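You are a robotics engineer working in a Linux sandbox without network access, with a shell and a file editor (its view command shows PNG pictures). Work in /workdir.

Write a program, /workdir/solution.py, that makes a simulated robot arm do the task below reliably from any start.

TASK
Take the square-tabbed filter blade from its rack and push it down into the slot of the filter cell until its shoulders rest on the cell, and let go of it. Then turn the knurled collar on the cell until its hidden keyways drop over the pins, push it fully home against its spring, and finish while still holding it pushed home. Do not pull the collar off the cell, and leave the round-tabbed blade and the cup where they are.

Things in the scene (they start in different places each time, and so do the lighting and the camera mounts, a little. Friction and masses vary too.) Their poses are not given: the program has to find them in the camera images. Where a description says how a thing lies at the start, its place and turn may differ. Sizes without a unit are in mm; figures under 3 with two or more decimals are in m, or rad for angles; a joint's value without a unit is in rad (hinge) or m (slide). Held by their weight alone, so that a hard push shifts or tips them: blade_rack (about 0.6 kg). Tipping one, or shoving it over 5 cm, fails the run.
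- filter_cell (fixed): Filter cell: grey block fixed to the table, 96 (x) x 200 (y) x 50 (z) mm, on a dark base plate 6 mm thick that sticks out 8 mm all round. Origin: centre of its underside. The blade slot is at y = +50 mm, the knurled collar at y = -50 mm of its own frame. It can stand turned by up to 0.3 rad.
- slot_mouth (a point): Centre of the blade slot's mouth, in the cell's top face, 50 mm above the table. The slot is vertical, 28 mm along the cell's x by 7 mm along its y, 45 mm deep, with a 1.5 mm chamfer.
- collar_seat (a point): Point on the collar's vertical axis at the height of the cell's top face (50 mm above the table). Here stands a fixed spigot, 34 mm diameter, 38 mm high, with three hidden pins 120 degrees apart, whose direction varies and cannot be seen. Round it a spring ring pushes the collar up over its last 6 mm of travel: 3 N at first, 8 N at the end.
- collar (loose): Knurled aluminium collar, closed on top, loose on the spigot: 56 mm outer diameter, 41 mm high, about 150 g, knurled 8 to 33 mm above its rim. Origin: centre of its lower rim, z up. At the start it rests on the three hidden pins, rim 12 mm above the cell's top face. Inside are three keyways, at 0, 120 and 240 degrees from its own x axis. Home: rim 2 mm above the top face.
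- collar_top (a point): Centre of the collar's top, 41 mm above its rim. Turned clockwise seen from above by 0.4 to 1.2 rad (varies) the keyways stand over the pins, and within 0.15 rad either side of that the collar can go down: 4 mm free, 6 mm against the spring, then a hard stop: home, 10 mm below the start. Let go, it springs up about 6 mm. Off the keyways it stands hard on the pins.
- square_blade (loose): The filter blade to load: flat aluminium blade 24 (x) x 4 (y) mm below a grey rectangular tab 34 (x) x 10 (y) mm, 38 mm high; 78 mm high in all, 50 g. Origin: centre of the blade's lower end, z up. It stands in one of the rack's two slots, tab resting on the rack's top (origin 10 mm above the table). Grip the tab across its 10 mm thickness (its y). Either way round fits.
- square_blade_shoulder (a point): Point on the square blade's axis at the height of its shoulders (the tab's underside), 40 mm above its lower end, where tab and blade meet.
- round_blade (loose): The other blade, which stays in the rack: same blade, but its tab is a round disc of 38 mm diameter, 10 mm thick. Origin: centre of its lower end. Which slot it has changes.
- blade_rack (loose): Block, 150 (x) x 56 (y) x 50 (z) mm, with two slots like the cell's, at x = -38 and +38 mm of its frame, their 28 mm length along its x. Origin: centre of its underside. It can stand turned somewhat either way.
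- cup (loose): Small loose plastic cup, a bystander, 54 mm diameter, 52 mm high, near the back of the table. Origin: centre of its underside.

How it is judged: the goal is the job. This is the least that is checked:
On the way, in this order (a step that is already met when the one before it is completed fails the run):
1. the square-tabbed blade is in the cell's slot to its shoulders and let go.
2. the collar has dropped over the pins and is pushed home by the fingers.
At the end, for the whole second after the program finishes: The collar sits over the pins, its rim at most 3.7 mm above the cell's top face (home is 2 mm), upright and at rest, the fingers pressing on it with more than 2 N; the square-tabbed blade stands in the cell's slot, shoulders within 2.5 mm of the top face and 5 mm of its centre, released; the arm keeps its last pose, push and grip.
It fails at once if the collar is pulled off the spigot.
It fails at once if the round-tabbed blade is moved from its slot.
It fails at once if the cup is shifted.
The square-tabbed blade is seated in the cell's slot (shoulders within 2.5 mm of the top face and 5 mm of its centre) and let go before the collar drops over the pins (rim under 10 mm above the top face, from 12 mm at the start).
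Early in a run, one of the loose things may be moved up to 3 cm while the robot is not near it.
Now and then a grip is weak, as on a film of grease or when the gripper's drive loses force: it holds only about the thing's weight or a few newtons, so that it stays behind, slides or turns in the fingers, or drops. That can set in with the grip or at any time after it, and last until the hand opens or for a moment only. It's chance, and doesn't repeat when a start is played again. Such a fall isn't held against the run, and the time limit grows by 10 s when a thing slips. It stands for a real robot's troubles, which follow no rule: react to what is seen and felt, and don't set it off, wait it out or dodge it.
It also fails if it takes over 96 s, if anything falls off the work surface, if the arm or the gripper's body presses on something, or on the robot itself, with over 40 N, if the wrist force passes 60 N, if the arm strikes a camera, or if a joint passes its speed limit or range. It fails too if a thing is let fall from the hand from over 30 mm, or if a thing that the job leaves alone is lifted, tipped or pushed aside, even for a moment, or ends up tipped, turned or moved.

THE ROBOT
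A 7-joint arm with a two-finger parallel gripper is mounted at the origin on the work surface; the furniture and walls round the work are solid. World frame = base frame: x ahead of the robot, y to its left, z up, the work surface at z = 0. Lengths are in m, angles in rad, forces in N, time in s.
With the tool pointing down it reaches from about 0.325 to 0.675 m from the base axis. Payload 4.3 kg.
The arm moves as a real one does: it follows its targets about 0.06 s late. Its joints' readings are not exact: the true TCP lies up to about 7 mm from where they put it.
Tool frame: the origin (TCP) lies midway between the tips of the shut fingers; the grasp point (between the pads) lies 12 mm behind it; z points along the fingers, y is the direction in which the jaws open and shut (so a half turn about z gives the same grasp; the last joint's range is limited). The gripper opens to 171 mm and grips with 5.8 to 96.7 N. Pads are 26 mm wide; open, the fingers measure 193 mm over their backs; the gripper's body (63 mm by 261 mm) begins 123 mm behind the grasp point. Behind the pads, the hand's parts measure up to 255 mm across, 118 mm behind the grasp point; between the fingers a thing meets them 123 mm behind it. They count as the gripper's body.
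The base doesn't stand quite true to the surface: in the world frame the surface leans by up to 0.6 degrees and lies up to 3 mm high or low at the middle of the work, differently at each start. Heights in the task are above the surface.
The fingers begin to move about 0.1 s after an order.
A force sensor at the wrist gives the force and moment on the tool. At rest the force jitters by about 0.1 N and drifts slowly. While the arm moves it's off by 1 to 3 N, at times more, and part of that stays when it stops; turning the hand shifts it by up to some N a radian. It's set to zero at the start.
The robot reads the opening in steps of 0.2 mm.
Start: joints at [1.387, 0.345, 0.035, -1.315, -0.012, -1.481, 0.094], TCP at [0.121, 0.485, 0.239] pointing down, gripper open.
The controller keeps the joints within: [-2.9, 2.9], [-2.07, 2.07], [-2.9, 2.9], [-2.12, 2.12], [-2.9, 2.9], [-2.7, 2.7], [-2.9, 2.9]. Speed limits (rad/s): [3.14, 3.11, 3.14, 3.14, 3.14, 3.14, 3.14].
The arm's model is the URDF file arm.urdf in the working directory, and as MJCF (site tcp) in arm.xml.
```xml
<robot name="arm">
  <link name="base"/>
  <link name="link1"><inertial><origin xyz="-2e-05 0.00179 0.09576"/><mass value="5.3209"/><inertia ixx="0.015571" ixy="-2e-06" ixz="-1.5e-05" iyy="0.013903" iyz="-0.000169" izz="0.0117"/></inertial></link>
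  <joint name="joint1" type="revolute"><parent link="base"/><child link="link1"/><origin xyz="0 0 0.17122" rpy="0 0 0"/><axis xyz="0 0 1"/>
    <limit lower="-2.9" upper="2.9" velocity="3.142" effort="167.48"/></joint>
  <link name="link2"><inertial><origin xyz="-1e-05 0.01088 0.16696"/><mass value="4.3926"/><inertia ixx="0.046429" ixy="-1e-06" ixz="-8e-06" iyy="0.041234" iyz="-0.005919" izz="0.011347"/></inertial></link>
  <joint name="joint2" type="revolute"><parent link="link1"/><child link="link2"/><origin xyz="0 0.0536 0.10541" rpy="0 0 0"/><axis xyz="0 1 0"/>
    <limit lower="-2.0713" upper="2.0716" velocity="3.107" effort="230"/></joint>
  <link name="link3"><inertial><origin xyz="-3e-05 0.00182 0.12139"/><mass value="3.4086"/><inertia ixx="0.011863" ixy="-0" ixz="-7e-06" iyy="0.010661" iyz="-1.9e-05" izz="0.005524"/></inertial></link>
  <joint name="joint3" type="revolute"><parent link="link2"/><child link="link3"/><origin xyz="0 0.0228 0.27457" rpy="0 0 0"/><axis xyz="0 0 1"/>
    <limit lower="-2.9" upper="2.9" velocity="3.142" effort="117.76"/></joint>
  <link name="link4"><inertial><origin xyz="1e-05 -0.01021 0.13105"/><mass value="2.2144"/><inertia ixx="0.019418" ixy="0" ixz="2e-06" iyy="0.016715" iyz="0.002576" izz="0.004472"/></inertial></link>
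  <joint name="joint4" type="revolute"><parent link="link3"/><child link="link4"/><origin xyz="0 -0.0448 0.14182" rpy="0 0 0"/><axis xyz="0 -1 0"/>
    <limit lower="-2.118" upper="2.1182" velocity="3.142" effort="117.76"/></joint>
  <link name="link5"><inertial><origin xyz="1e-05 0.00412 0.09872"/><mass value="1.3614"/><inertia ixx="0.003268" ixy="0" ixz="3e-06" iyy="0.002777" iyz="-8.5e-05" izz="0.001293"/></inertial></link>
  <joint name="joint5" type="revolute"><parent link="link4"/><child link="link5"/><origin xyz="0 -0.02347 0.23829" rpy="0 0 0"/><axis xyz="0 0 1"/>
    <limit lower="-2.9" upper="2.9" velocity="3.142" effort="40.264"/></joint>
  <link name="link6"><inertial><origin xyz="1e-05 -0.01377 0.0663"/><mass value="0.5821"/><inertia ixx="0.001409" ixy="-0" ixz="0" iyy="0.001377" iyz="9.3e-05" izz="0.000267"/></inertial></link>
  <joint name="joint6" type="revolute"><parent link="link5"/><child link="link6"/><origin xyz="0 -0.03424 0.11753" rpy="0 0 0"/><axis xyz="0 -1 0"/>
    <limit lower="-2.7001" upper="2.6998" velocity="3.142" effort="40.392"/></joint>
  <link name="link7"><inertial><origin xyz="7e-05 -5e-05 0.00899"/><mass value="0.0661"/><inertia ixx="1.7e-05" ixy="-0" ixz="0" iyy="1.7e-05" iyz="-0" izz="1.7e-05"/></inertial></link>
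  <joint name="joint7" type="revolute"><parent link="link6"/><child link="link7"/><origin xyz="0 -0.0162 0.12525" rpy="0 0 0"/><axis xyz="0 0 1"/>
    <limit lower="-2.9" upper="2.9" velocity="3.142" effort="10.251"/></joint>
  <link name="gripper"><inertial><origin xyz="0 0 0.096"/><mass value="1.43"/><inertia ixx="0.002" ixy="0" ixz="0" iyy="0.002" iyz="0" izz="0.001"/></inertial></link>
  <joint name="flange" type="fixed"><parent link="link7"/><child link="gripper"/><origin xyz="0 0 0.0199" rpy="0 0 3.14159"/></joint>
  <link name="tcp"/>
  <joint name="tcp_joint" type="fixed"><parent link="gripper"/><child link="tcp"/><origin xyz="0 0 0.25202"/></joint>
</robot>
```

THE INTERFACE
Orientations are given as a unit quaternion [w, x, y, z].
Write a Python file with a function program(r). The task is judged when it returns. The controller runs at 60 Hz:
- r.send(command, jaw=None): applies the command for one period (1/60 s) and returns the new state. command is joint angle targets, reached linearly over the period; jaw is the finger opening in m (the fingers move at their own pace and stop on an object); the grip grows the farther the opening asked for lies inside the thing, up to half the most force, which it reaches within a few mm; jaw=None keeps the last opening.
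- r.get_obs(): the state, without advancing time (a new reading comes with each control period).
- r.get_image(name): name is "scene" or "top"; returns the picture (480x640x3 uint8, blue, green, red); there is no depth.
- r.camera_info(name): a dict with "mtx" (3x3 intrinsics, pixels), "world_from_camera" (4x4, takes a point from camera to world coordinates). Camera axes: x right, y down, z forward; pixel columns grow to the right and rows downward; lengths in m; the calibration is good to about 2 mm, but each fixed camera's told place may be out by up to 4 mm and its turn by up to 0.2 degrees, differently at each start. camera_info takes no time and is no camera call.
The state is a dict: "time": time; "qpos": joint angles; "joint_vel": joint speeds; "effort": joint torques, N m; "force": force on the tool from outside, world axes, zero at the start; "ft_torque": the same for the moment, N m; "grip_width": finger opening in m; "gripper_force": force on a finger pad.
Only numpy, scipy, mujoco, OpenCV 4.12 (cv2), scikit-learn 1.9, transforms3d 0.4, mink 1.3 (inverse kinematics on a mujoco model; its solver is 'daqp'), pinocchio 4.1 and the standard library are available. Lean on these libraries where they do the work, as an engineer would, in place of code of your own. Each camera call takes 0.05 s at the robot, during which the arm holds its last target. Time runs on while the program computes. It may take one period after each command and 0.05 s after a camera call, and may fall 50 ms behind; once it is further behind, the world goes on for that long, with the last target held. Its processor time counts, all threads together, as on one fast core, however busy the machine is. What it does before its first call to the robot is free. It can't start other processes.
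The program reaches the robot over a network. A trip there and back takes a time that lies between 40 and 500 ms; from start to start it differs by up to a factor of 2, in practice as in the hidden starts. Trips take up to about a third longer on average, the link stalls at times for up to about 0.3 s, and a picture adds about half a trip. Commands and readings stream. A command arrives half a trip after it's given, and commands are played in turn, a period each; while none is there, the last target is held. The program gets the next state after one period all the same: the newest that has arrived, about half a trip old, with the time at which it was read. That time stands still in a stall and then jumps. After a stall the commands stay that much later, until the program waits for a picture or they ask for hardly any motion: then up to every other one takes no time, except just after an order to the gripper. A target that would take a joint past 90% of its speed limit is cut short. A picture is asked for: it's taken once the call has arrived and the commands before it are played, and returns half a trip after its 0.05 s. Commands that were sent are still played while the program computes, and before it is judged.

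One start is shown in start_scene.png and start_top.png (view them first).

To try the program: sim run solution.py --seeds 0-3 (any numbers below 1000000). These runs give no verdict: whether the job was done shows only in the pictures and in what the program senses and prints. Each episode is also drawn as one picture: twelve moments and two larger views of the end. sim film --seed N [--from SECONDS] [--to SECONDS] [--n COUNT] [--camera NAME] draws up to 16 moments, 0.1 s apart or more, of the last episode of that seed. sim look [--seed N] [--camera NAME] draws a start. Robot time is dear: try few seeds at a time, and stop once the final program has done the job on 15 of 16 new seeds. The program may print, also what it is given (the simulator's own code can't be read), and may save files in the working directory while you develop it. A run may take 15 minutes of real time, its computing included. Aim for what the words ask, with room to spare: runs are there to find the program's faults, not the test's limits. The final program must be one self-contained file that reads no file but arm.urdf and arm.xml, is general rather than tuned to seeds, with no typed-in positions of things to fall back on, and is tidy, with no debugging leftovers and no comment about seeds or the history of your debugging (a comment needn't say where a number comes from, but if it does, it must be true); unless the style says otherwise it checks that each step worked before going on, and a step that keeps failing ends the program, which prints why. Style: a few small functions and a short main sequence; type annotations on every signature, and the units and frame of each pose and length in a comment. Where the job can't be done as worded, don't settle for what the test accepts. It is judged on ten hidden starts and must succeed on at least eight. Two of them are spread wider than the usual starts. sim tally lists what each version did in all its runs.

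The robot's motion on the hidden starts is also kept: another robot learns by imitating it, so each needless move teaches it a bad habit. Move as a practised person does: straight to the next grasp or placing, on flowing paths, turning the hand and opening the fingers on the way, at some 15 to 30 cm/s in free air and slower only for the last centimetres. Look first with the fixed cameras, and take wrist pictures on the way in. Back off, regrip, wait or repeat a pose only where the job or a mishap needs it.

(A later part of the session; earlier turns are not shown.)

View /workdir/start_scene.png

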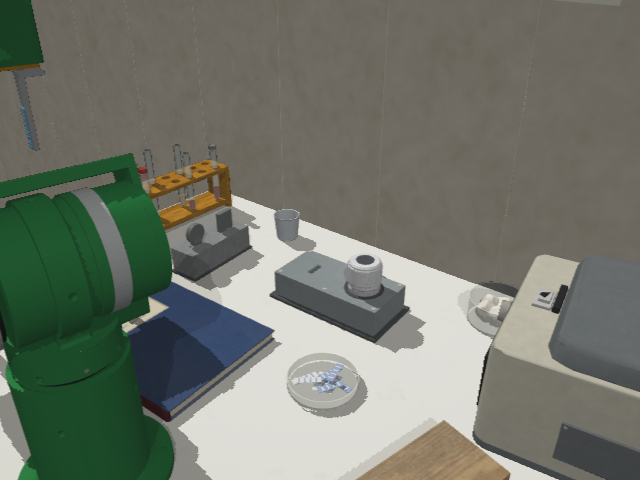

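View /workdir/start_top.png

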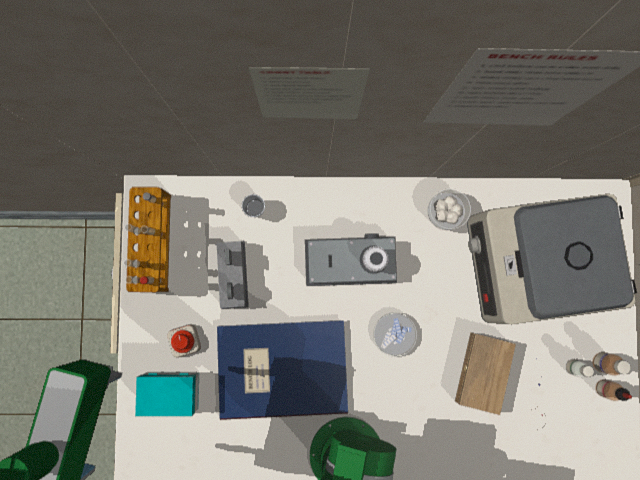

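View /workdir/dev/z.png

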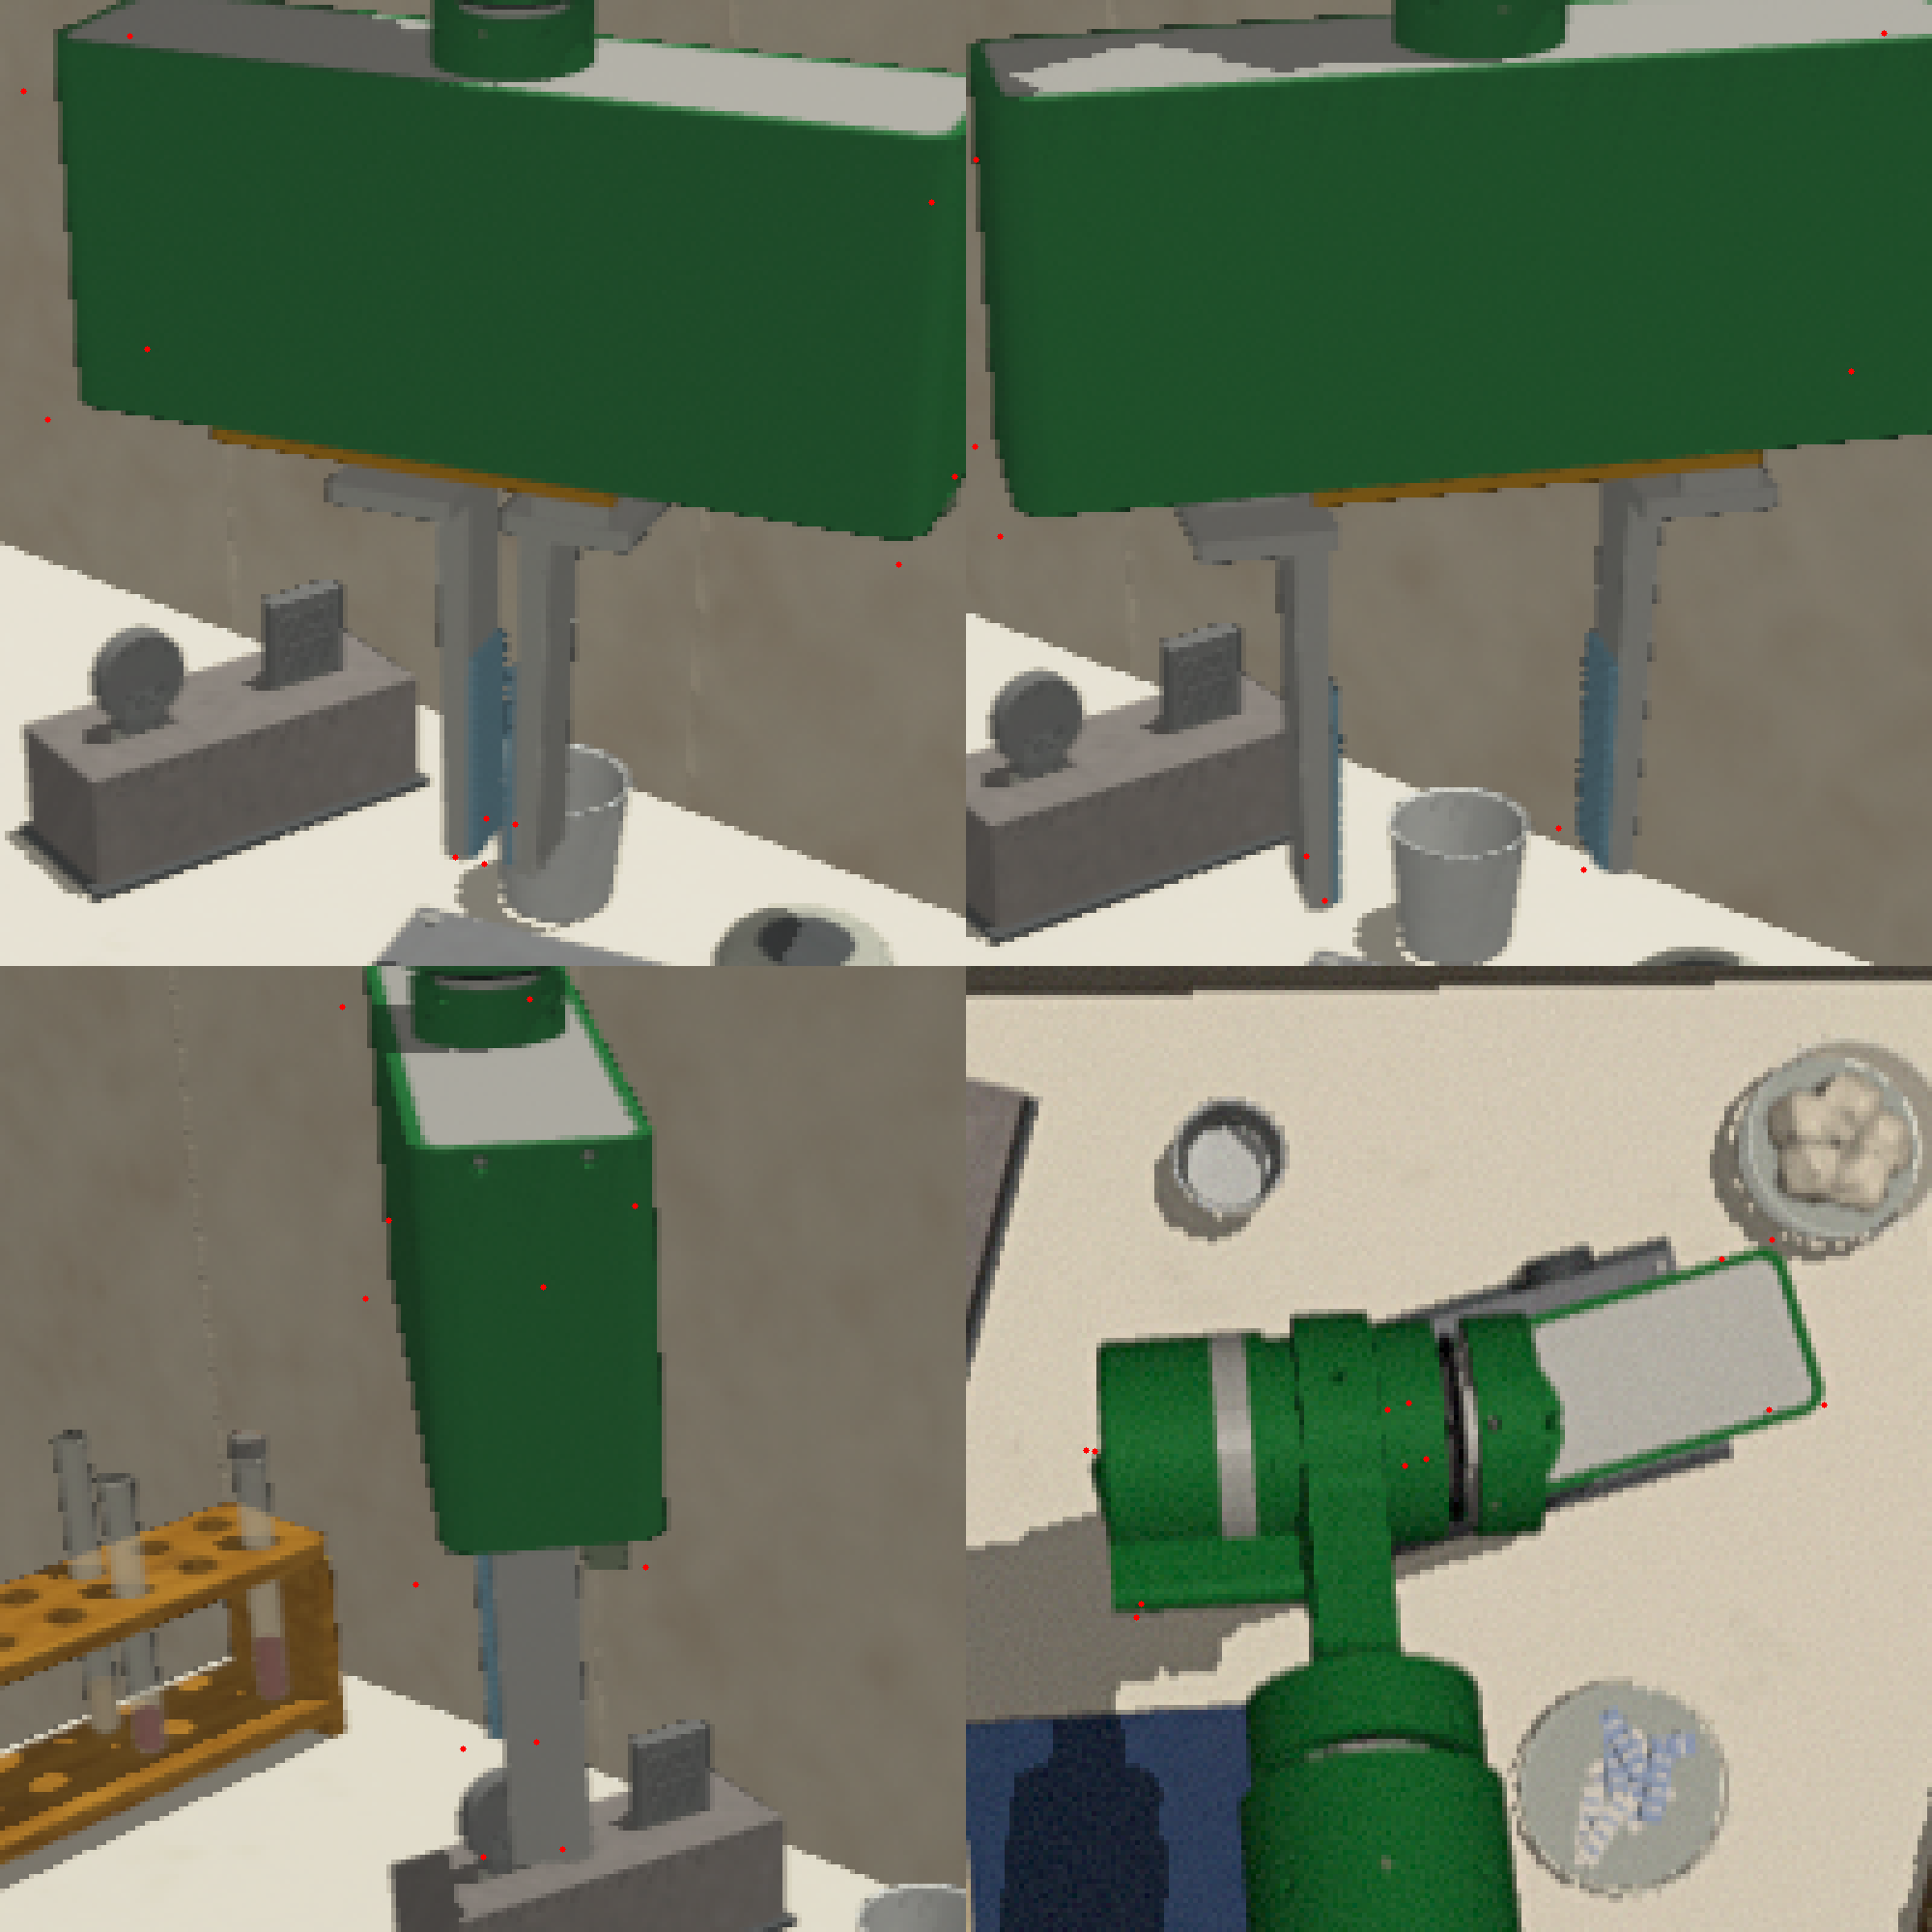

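```bash
cd /workdir; cat > dev/part1.py <<'E'
"""Load the square-tabbed blade into the filter cell, then turn the collar and push it home.

Lengths are in m, angles in rad, forces in N and times in s. A frame is a 4x4 matrix that takes
points to the world (base) frame. The hand frame has its origin at the TCP, z up along the fingers
and y along the jaws. A pose is [x, y, z, yaw, lean] of the hand in the world as the joint
readings tell it; lean tips the hand about its y axis, the wrist towards the base.
"""
from dataclasses import dataclass
from typing import Any, Callable

import cv2
import mink
import mujoco
import numpy as np
from scipy.interpolate import BPoly
from scipy.optimize import least_squares
from scipy.spatial.transform import Rotation

Array = np.ndarray
Params = dict[str, Array]

MODEL = mujoco.MjModel.from_xml_path("arm.xml")
DATA = mujoco.MjData(MODEL)
DT = 1 / 60
FLIP = np.diag([1.0, -1.0, -1.0])  # turn between the tool frame and the hand frame

# Boxes: half length (x), half width (y), bottom and top (z), m, in the thing's own frame.
CELL, CELL_PLATE = (0.048, 0.100, 0.006, 0.050), (0.056, 0.108, 0.0, 0.006)
RACK, RACK_PLATE = (0.075, 0.028, 0.003, 0.050), (0.079, 0.032, 0.0, 0.003)
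BLADE, TAB = (0.012, 0.002, 0.0, 0.040), (0.017, 0.005, 0.040, 0.078)
BODY = (0.0315, 0.1305, 0.139, 0.252)  # the gripper's body, hand frame
LID = (0.0285, 0.1275)  # half sizes of the pale lid on top of that body, m
BODY_CORNER = 0.008  # radius of the body's upright corners, m
TOP = 0.050  # height of the cell's and the rack's top face above the table, m
SLOT = np.array([0.0, 0.050, TOP])  # slot mouth, m, cell frame
SEAT = np.array([0.0, -0.050, TOP])  # collar seat, m, cell frame
RACK_SLOTS = (-0.038, 0.038)  # x of the slots, m, rack frame
COLLAR_RADIUS, COLLAR_HEIGHT, COLLAR_SPOT = 0.028, 0.041, 0.015  # m; the spot is its dark top disc
RIM_START, RIM_HOME = 0.012, 0.002  # collar rim above the cell's top face, m


class Failure(Exception):
    """A step that could not be done."""


# ---------------------------------------------------------------- geometry

def frame(position: Any, turn: Any = (0.0, 0.0, 0.0)) -> Array:
    """Frame from a position (m) and a rotation vector (rad)."""
    result = np.eye(4)
    result[:3, :3], result[:3, 3] = cv2.Rodrigues(np.array(turn, float))[0], position
    return result


def apply(transform: Array, points: Any) -> Array:
    """Points (m) taken through a frame."""
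    return np.asarray(points) @ transform[:3, :3].T + transform[:3, 3]


def hand_frame(joints: Array) -> Array:
    """Hand frame in the world for the joint angles (rad)."""
    DATA.qpos[:] = joints
    mujoco.mj_kinematics(MODEL, DATA)
    result = frame(DATA.site("tcp").xpos)
    result[:3, :3] = DATA.site("tcp").xmat.reshape(3, 3) @ FLIP
    return result


# ---------------------------------------------------------------- outlines
# An outline is an (n, 2, 3) array in a thing's own frame, m: points on its edges, each with a
# second point a little further along the edge. `eye` is the camera's place in the same frame.

def line(start: Any, end: Any) -> Array:
    """Outline of a straight edge, without its very ends."""
    start, end = np.array(start), np.array(end)
    length = np.linalg.norm(end - start)
    along = np.linspace(0.08, 0.92, max(3, int(length / 0.004)))[:, None, None]
    return start + (along + np.array([[0.0], [1e-4 / length]])) * (end - start)


def rectangle(half_x: float, half_y: float, z: float) -> Array:
    """Outline of a level rectangle, anticlockwise from above."""
    corners = [(half_x * i, half_y * j, z) for i, j in ((1, -1), (1, 1), (-1, 1), (-1, -1))]
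    return np.vstack([line(corners[i - 1], corners[i]) for i in range(4)])


def circle(radius: float) -> Array:
    """Outline of a level circle round the origin."""
    angle = np.linspace(0, 2 * np.pi, 32, endpoint=False)[:, None] + [0.0, 0.01]
    return radius * np.stack([np.cos(angle), np.sin(angle), 0 * angle], axis=-1)


def flanks(box: tuple, eye: Array, radius: float = 0.0) -> Array:
    """The two upright edges of the silhouette of a box whose corners have that radius."""
    right = np.array([-eye[1], eye[0]]) / np.hypot(*eye[:2])
    x, y = np.sign(right) * (np.array(box[:2]) - radius) + radius * right
    return np.vstack([line((x, y, box[2]), (x, y, box[3])), line((-x, -y, box[3]), (-x, -y, box[2]))])


def unhidden(outline: Array, box: tuple, eye: Array) -> Array:
    """The part of an outline that a box does not hide."""
    points = outline[:, 0]
    walls = np.array([[-box[0], -box[1], box[2]], [box[0], box[1], box[3]]]) + [[1e-4], [-1e-4]]
    hits = (walls[:, None] - points) / (eye - points + 1e-12)
    return outline[np.maximum(hits.min(0).max(1), 0) > hits.max(0).min(1)]


def block_outline(block: tuple, plate: tuple, eye: Array) -> Array:
    """A block's top face and flanks, and the silhouette of the plate it stands on."""
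    lower, upper = rectangle(*plate[:2], plate[2]), rectangle(*plate[:2], plate[3])
    far = np.cross(upper[:, 1] - upper[:, 0], eye - upper[:, 0])[:, 2] > 0
    rim = unhidden(np.vstack([lower[~far], upper[far]]), block, eye)
    sides = [flanks(block, eye)] if eye[2] < np.hypot(*eye[:2]) else []
    return np.vstack([rectangle(*block[:2], block[3]), rim, *sides])


def cell_outline(eye: Array) -> Array:
    """The cell with its slot, less what the collar hides."""
    edges = np.vstack([block_outline(CELL, CELL_PLATE, eye), rectangle(0.0148, 0.0043, 0.0) + SLOT])
    collar = (COLLAR_RADIUS, COLLAR_RADIUS, 0.0, RIM_START + COLLAR_HEIGHT)
    return unhidden(edges - SEAT, collar, eye - SEAT) + SEAT


def rack_outline(eye: Array) -> Array:
    """The rack without its blades."""
    return block_outline(RACK, RACK_PLATE, eye)


def hand_outline(eye: Array) -> Array:
    """The gripper's body, each edge running with the green paint on its left."""
    lid = rectangle(*LID, BODY[3])[:, ::-1]
    if eye[2] > np.hypot(*eye[:2]):
        return lid
    bottom = unhidden(rectangle(*BODY[:3]), BODY, eye)
    return np.vstack([lid, bottom, flanks(BODY, eye, BODY_CORNER)])


def square_tab_outline(eye: Array) -> Array:
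    """The square tab's top and flanks, blade frame."""
    return np.vstack([rectangle(*TAB[:2], TAB[3]), flanks(TAB, eye)])


def round_tab_outline(eye: Array) -> Array:
    """The round tab's silhouette, blade frame."""
    disc = circle(0.019)[..., [0, 2, 1]]
    depth = -TAB[1] * np.sign(eye[1]) * np.sign(disc[:, :1] @ eye)[..., None] * [0, 1, 0]
    return (disc + depth)[disc[:, 0, 2] > -0.012] + [0.0, 0.0, 0.061]


# ---------------------------------------------------------------- pictures

def sample(image: Array, pixels: Array) -> Array:
    """Image values at an (n, m, 2) array of pixel positions."""
    return cv2.remap(image, pixels.astype(np.float32), None, cv2.INTER_LINEAR,
                     borderMode=cv2.BORDER_REPLICATE)


class Picture:
    """One camera picture with its told calibration."""

    def __init__(self, r: Any, camera: str) -> None:
        self.camera = camera
        blue, green, red = cv2.split(r.get_image(camera).astype(np.float32))
        self.grey, self.green = (blue + green + red) / 3, green - (blue + red) / 2
        info = r.camera_info(camera)
        self.matrix, self.mount = info["mtx"], info["world_from_camera"]

    def place(self, params: Params) -> Array:
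        """The camera's frame, corrected by its estimated mounting error."""
        return self.mount @ frame(params[self.camera][:3], params[self.camera][3:])

    def project(self, params: Params, thing: Array, points: Array) -> Array:
        """Pixel positions of points (m) given in the frame `thing`."""
        rays = apply(np.linalg.solve(self.place(params), thing), points) @ self.matrix.T
        return rays[..., :2] / rays[..., 2:]

    def trace(self, params: Params, thing: Array, shape: Callable) -> tuple[Array, Array, Array]:
        """A shape's edge points (m, its own frame), their pixels and their left-hand normals."""
        outline = shape(np.linalg.solve(thing, self.place(params))[:3, 3])
        pixels = self.project(params, thing, outline)
        normals = (pixels[:, 1] - pixels[:, 0]) @ [[0, -1], [1, 0]]
        return outline[:, 0], pixels[:, 0], normals / np.linalg.norm(normals, axis=1, keepdims=True)

    def contrast(self, pixels: Array, normals: Array, green: bool) -> Array:
        """Step across each edge: the rise in green along its normal, or any change of grey."""
        image, half = self.green if green else self.grey, 0.6 * normals[:, None]
        step = sample(image, pixels + half) - sample(image, pixels - half)
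        return np.maximum(step, 0) if green else np.abs(step)

    def search(self, pixels: Array, normals: Array, reach: int, green: bool) -> tuple[float, Array]:
        """Best score (0 to 1) of an outline slid up to `reach` pixels, and the slide for it."""
        shifts = np.mgrid[-reach:reach + 1, -reach:reach + 1].reshape(2, -1).T
        steps = self.contrast(pixels[:, None] + shifts, normals, green)
        scores = np.mean(steps / (steps + 8), axis=0)
        return float(scores.max()), shifts[scores.argmax()]


def find_block(top: Picture, params: Params, block: tuple) -> Array:
    """Rough [x, y, yaw] (world) of a block, from its top face in a top picture."""
    step, corner = 0.002, np.array([0.25, -0.35])  # plan view of the arm's reach ahead, m, world
    grid = np.dstack([*np.mgrid[:220, :450] * step + corner[:, None, None], np.full((220, 450), TOP)])
    plan = cv2.GaussianBlur(np.log(sample(top.grey, top.project(params, np.eye(4), grid)) + 20), (0, 0), 0.7)
    rows, columns = round(block[0] / step), round(block[1] / step)
    found = []
    for yaw in np.arange(-0.7, 0.71, 0.05):
        turn = cv2.getRotationMatrix2D((225, 110), -np.degrees(yaw), 1)
        turned = cv2.warpAffine(plan, turn, (450, 220), borderMode=cv2.BORDER_REPLICATE)
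        lead = np.abs(cv2.Sobel(turned, -1, 0, 1)) - np.abs(cv2.Sobel(turned, -1, 1, 0))
        ends = cv2.blur(np.clip(lead, 0, 0.4), (2 * columns, 1))
        sides = cv2.blur(np.clip(-lead, 0, 0.4), (1, 2 * rows))
        scores = (np.roll(ends, rows, 0) * np.roll(ends, -rows, 0)
                  * np.roll(sides, columns, 1) * np.roll(sides, -columns, 1))
        _, score, _, spot = cv2.minMaxLoc(scores)
        found.append((score, *(corner + step * (cv2.invertAffineTransform(turn) @ [*spot, 1])[::-1]), yaw))
    return np.array(max(found)[1:])


# ---------------------------------------------------------------- the estimate

# What is estimated, with the spread expected of it (m, rad).
SPREAD = {
    "scene": [0.0025] * 3 + [0.002] * 3,  # mounting error: shift and turn, camera frame
    "top": [0.0025] * 3 + [0.002] * 3,
    "table": [0.002, 0.005, 0.005],  # height at the middle of the work, lean about world x and y
    "joints": [0.004] * 7,  # error of the joint readings
    "cell": [10.0] * 3,  # x, y, yaw on the table
    "rack": [10.0] * 3,
}


def on_table(params: Params, name: str) -> Array:
    """Frame of the cell or the rack."""
    height, *lean = params["table"]
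    x, y, yaw = params[name]
    middle = np.array([0.48, 0.1, 0.0])  # m, world
    return frame(middle + [0, 0, height], [*lean, 0]) @ frame([x, y, 0] - middle, [0, 0, yaw])


@dataclass
class Sighting:
    """Edges of one thing measured in one picture."""
    name: str
    picture: Picture
    locate: Callable[[Params], Array]  # the thing's frame
    points: Array  # m, the thing's frame
    pixels: Array
    normals: Array

    def misses(self, params: Params) -> Array:
        """Distances (pixels) across the edges from the estimate to what was measured."""
        expected = self.picture.project(params, self.locate(params), self.points)
        return np.sum((expected - self.pixels) * self.normals, axis=1)


class World:
    """Least-squares estimate of the cameras, the arm's errors and the things, from all sightings."""

    def __init__(self) -> None:
        self.params = {name: np.zeros(len(spread)) for name, spread in SPREAD.items()}
        self.sightings: list[Sighting] = []

    def measure(self, name: str, picture: Picture, locate: Callable, shape: Callable, reach: int) -> Sighting:
        """Find a shape's edges within `reach` pixels of where they are expected."""
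        green = name == "hand"
        points, pixels, normals = picture.trace(self.params, locate(self.params), shape)
        pixels = pixels + picture.search(pixels, normals, reach, green)[1]
        offsets = np.linspace(-1.6, 1.6, 17)
        steps = picture.contrast(pixels[:, None] + offsets[:, None] * normals[:, None], normals, green)
        peak = steps.max(axis=1)
        weights = np.maximum(steps - 0.75 * peak[:, None], 0) + 1e-9
        pixels = pixels + (weights @ offsets / weights.sum(axis=1))[:, None] * normals
        good = (peak > 6) & (np.maximum(steps[:, 0], steps[:, -1]) < 0.75 * peak)
        return Sighting(name, picture, locate, points[good], pixels[good], normals[good])

    def solve(self) -> None:
        """Fit the parameters to the sightings."""
        spread = np.concatenate(list(SPREAD.values()))
        cuts = np.cumsum([len(values) for values in SPREAD.values()])[:-1]

        def unpack(scaled: Array) -> Params:
            return dict(zip(SPREAD, np.split(scaled * spread, cuts)))

        def residuals(scaled: Array) -> Array:
            params = unpack(scaled)
            return np.concatenate([scaled, *(w * s.misses(params) for w, s in zip(weights, self.sightings))])

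        for tolerance in (3.0, 0.5):  # pixels; edges further off than this count for little
            weights = [1 / np.hypot(1, s.misses(self.params) / tolerance) for s in self.sightings]
            start = np.concatenate([self.params[name] for name in SPREAD]) / spread
            self.params = unpack(least_squares(residuals, start, method="lm", xtol=1e-3, ftol=1e-2).x)

    def see(self, *views: tuple) -> None:
        """Take in views, each (name, picture, locate, shape, reach), and update the estimate."""
        earlier = self.sightings
        for first in (True, False):
            self.sightings = earlier + [self.measure(*view[:4], view[4] * first) for view in views]
            self.solve()
E
cat > dev/t1.py <<'E'
import sys,pickle,time; sys.path.insert(0,'dev')
import part1 as P
from part1 import *
np.set_printoptions(precision=2,suppress=True,linewidth=220)
class R:
    def __init__(s,d): s.d=d
    def get_image(s,n): return s.d[n]
    def camera_info(s,n): return s.d[n+'_info']
def draw(w,d,cam,sights,f=5,size=(150,220)):
    ss=[s for s in sights if s.picture.camera==cam]
    allp=np.vstack([s.pixels for s in ss]); c=np.maximum(((allp.min(0)+allp.max(0))/2-[size[1]/2,size[0]/2]).astype(int),0)
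    im=np.zeros((*size,3),np.uint8); cr=d[cam][c[1]:c[1]+size[0],c[0]:c[0]+size[1]]; im[:cr.shape[0],:cr.shape[1]]=cr
    im=cv2.resize(im,None,fx=f,fy=f,interpolation=cv2.INTER_NEAREST)
    for s in ss:
        for u,m in zip(s.picture.project(w.params,s.locate(w.params),s.points),s.misses(w.params)):
            cv2.circle(im,tuple(((u-c+.5)*f).astype(int)),2,(0,0,255) if m>.35 else (255,0,0) if m<-.35 else (0,255,255),-1)
    return im
def first(d):
    w=World(); top,sc=Picture(R(d),'top'),Picture(R(d),'scene')
    w.params['cell']=find_block(top,w.params,CELL); w.params['rack']=find_block(top,w.params,RACK)
    cell=lambda p:on_table(p,'cell'); rack=lambda p:on_table(p,'rack')
    w.see(('cell',top,cell,cell_outline,4),('rack',top,rack,rack_outline,4))
    w.sightings=[]
    w.see(('cell',top,cell,cell_outline,0),('rack',top,rack,rack_outline,0),('cell',sc,cell,cell_outline,10),('rack',sc,rack,rack_outline,10))
    return w,top,sc
if __name__=='__main__':
  ims=[]
  for i in range(14):
    d=pickle.load(open(f'data/s{i}.pkl','rb')); t=time.process_time()
    w,top,sc=first(d)
    r=[]
    for pic in(sc,top):
      for x in RACK_SLOTS:
        for sh in(square_tab_outline,round_tab_outline):
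            _,px,n=pic.trace(w.params,on_table(w.params,'rack')@frame([x,0,.01]),sh); r.append(pic.search(px,n,1,False)[0])
    r=np.array(r)
    print(i,round(time.process_time()-t,2),[f'{len(s.points)}:{np.median(np.abs(s.misses(w.params))):.2f}' for s in w.sightings],w.params['scene']*1e3,w.params['top']*1e3,w.params['table']*1e3,r, r[:4]@[1,-1,-1,1], r[4:]@[1,-1,-1,1])
    if i in(2,4,11): ims.append(np.hstack([draw(w,d,'scene',w.sightings,4,(170,300)),draw(w,d,'top',w.sightings,4,(170,260))]))
  cv2.imwrite('dev/z.png',np.vstack(ims))
E
OMP_NUM_THREADS=1 python dev/t1.py
```

View /workdir/dev/z.png

```text
0 0.78 ['237:0.12', '132:0.11', '227:0.15', '143:0.20'] [-0.15  0.68  1.37 -1.12  0.7  -0.68] [ 0.69  0.65  1.39 -0.7   0.39 -0.32] [ 1.72  6.26 -0.54] [0.75 0.6  0.45 0.62 0.67 0.58 0.7  0.71] 0.314670205116272 0.10205787420272827
1 0.73 ['197:0.13', '133:0.13', '243:0.14', '147:0.14'] [-1.99 -0.26 -0.92  0.36  0.06  0.11] [ 1.07 -1.82 -0.2   1.86  1.09 -1.17] [-0.61  3.45  5.08] [0.59 0.87 0.66 0.57 0.66 0.64 0.67 0.65] -0.36646002531051636 0.0030162930488586426
2 0.72 ['319:0.18', '140:0.12', '227:0.20', '145:0.16'] [ 1.25 -1.18 -0.35 -0.22  1.67 -0.47] [-0.74  1.01 -0.27 -0.79 -0.53 -0.54] [-0.9   9.06 -0.74] [0.58 0.76 0.71 0.62 0.77 0.79 0.71 0.63] -0.26619404554367065 -0.09565913677215576
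3 0.74 ['275:0.15', '146:0.12', '239:0.18', '165:0.09'] [ 0.9  -1.83 -2.9   0.18  0.77  0.75] [-1.73 -0.59  1.4   0.28 -1.39 -0.56] [-1.06  2.06 -8.14] [0.85 0.83 0.76 0.89 0.69 0.69 0.76 0.75] 0.14365297555923462 -0.017137229442596436
4 0.67 ['279:0.11', '165:0.14', '237:0.12', '156:0.12'] [-0.95  1.9   0.03 -0.3   2.32  1.7 ] [ 0.09 -1.41 -1.01  0.98  0.23 -3.39] [ 0.35 -1.16  3.03] [0.56 0.67 0.72 0.62 0.74 0.84 0.81 0.74] -0.2000376582145691 -0.17711114883422852
5 0.68 ['233:0.12', '167:0.16', '221:0.20', '162:0.12'] [-0.45 -0.4  -1.95 -0.44  1.25  0.05] [-0.65 -1.53 -0.92  1.06 -0.51 -1.38] [-1.47  7.12 -2.22] [0.85 0.73 0.68 0.85 0.72 0.64 0.84 0.84] 0.2802808880805969 0.09300994873046875
6 0.72 ['292:0.21', '148:0.12', '238:0.13', '156:0.11'] [ 0.22  1.25 -0.76 -0.52  1.   -1.02] [-0.93 -0.73  2.59  0.45 -1.25 -0.24] [2.09 2.22 5.33] [0.79 0.72 0.53 0.69 0.67 0.63 0.76 0.78] 0.2296435832977295 0.06576418876647949
7 0.59 ['255:0.10', '144:0.13', '233:0.16', '131:0.10'] [ 0.44 -1.26 -0.95 -0.41  0.15 -0.81] [-0.55  0.12  0.9  -0.42 -0.3   0.48] [-0.4   8.74 -5.1 ] [0.84 0.81 0.56 0.72 0.72 0.68 0.79 0.83] 0.19871819019317627 0.0864223837852478
8 0.67 ['279:0.12', '187:0.21', '245:0.13', '157:0.15'] [-0.27  0.1  -1.72 -0.02  0.1   0.71] [-0.81 -1.23  1.91  1.59 -0.64 -0.58] [ 0.7  -2.15  1.72] [0.61 0.8  0.72 0.64 0.76 0.69 0.71 0.69] -0.26789236068725586 0.04836326837539673
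9 0.64 ['280:0.15', '153:0.16', '248:0.18', '152:0.13'] [ 0.83 -0.34  0.61  0.39  2.02  0.17] [-0.22  1.15  1.19 -1.17 -0.47 -1.36] [0.81 1.04 1.89] [0.62 0.89 0.81 0.79 0.67 0.74 0.73 0.59] -0.2981821298599243 -0.2101171612739563
10 0.7 ['252:0.12', '148:0.13', '241:0.15', '158:0.14'] [-0.68  1.59  0.04 -1.24  1.18 -0.25] [ 0.01 -0.98 -0.07  0.81  0.03 -1.29] [0.83 6.03 2.54] [0.69 0.58 0.49 0.63 0.68 0.62 0.73 0.77] 0.2549232244491577 0.10561621189117432
11 0.67 ['249:0.14', '147:0.15', '223:0.20', '134:0.15'] [-0.65 -1.47 -2.29  0.61  0.83  0.62] [-0.28 -1.53 -1.3   0.93 -0.98 -1.32] [-2.45 -2.09 -3.35] [0.69 0.61 0.49 0.75 0.78 0.71 0.77 0.8 ] 0.33155858516693115 0.11433464288711548
12 0.7 ['234:0.10', '169:0.15', '232:0.16', '159:0.12'] [-0.8  -0.78 -0.62  0.28 -0.12  1.5 ] [ 0.52 -0.53  1.3   0.2   0.55 -1.1 ] [ 0.18 -3.32 -7.07] [0.81 0.74 0.63 0.89 0.78 0.73 0.81 0.85] 0.3243887424468994 0.086372971534729
13 0.72 ['314:0.16', '145:0.11', '234:0.17', '156:0.11'] [ 0.39 -0.3  -0.11  0.01  1.25 -0.34] [-0.23  0.35  1.42 -0.12 -0.44 -0.7 ] [0.71 3.13 3.67] [0.52 0.66 0.77 0.7  0.71 0.76 0.68 0.68] -0.21468782424926758 -0.048870086669921875
```

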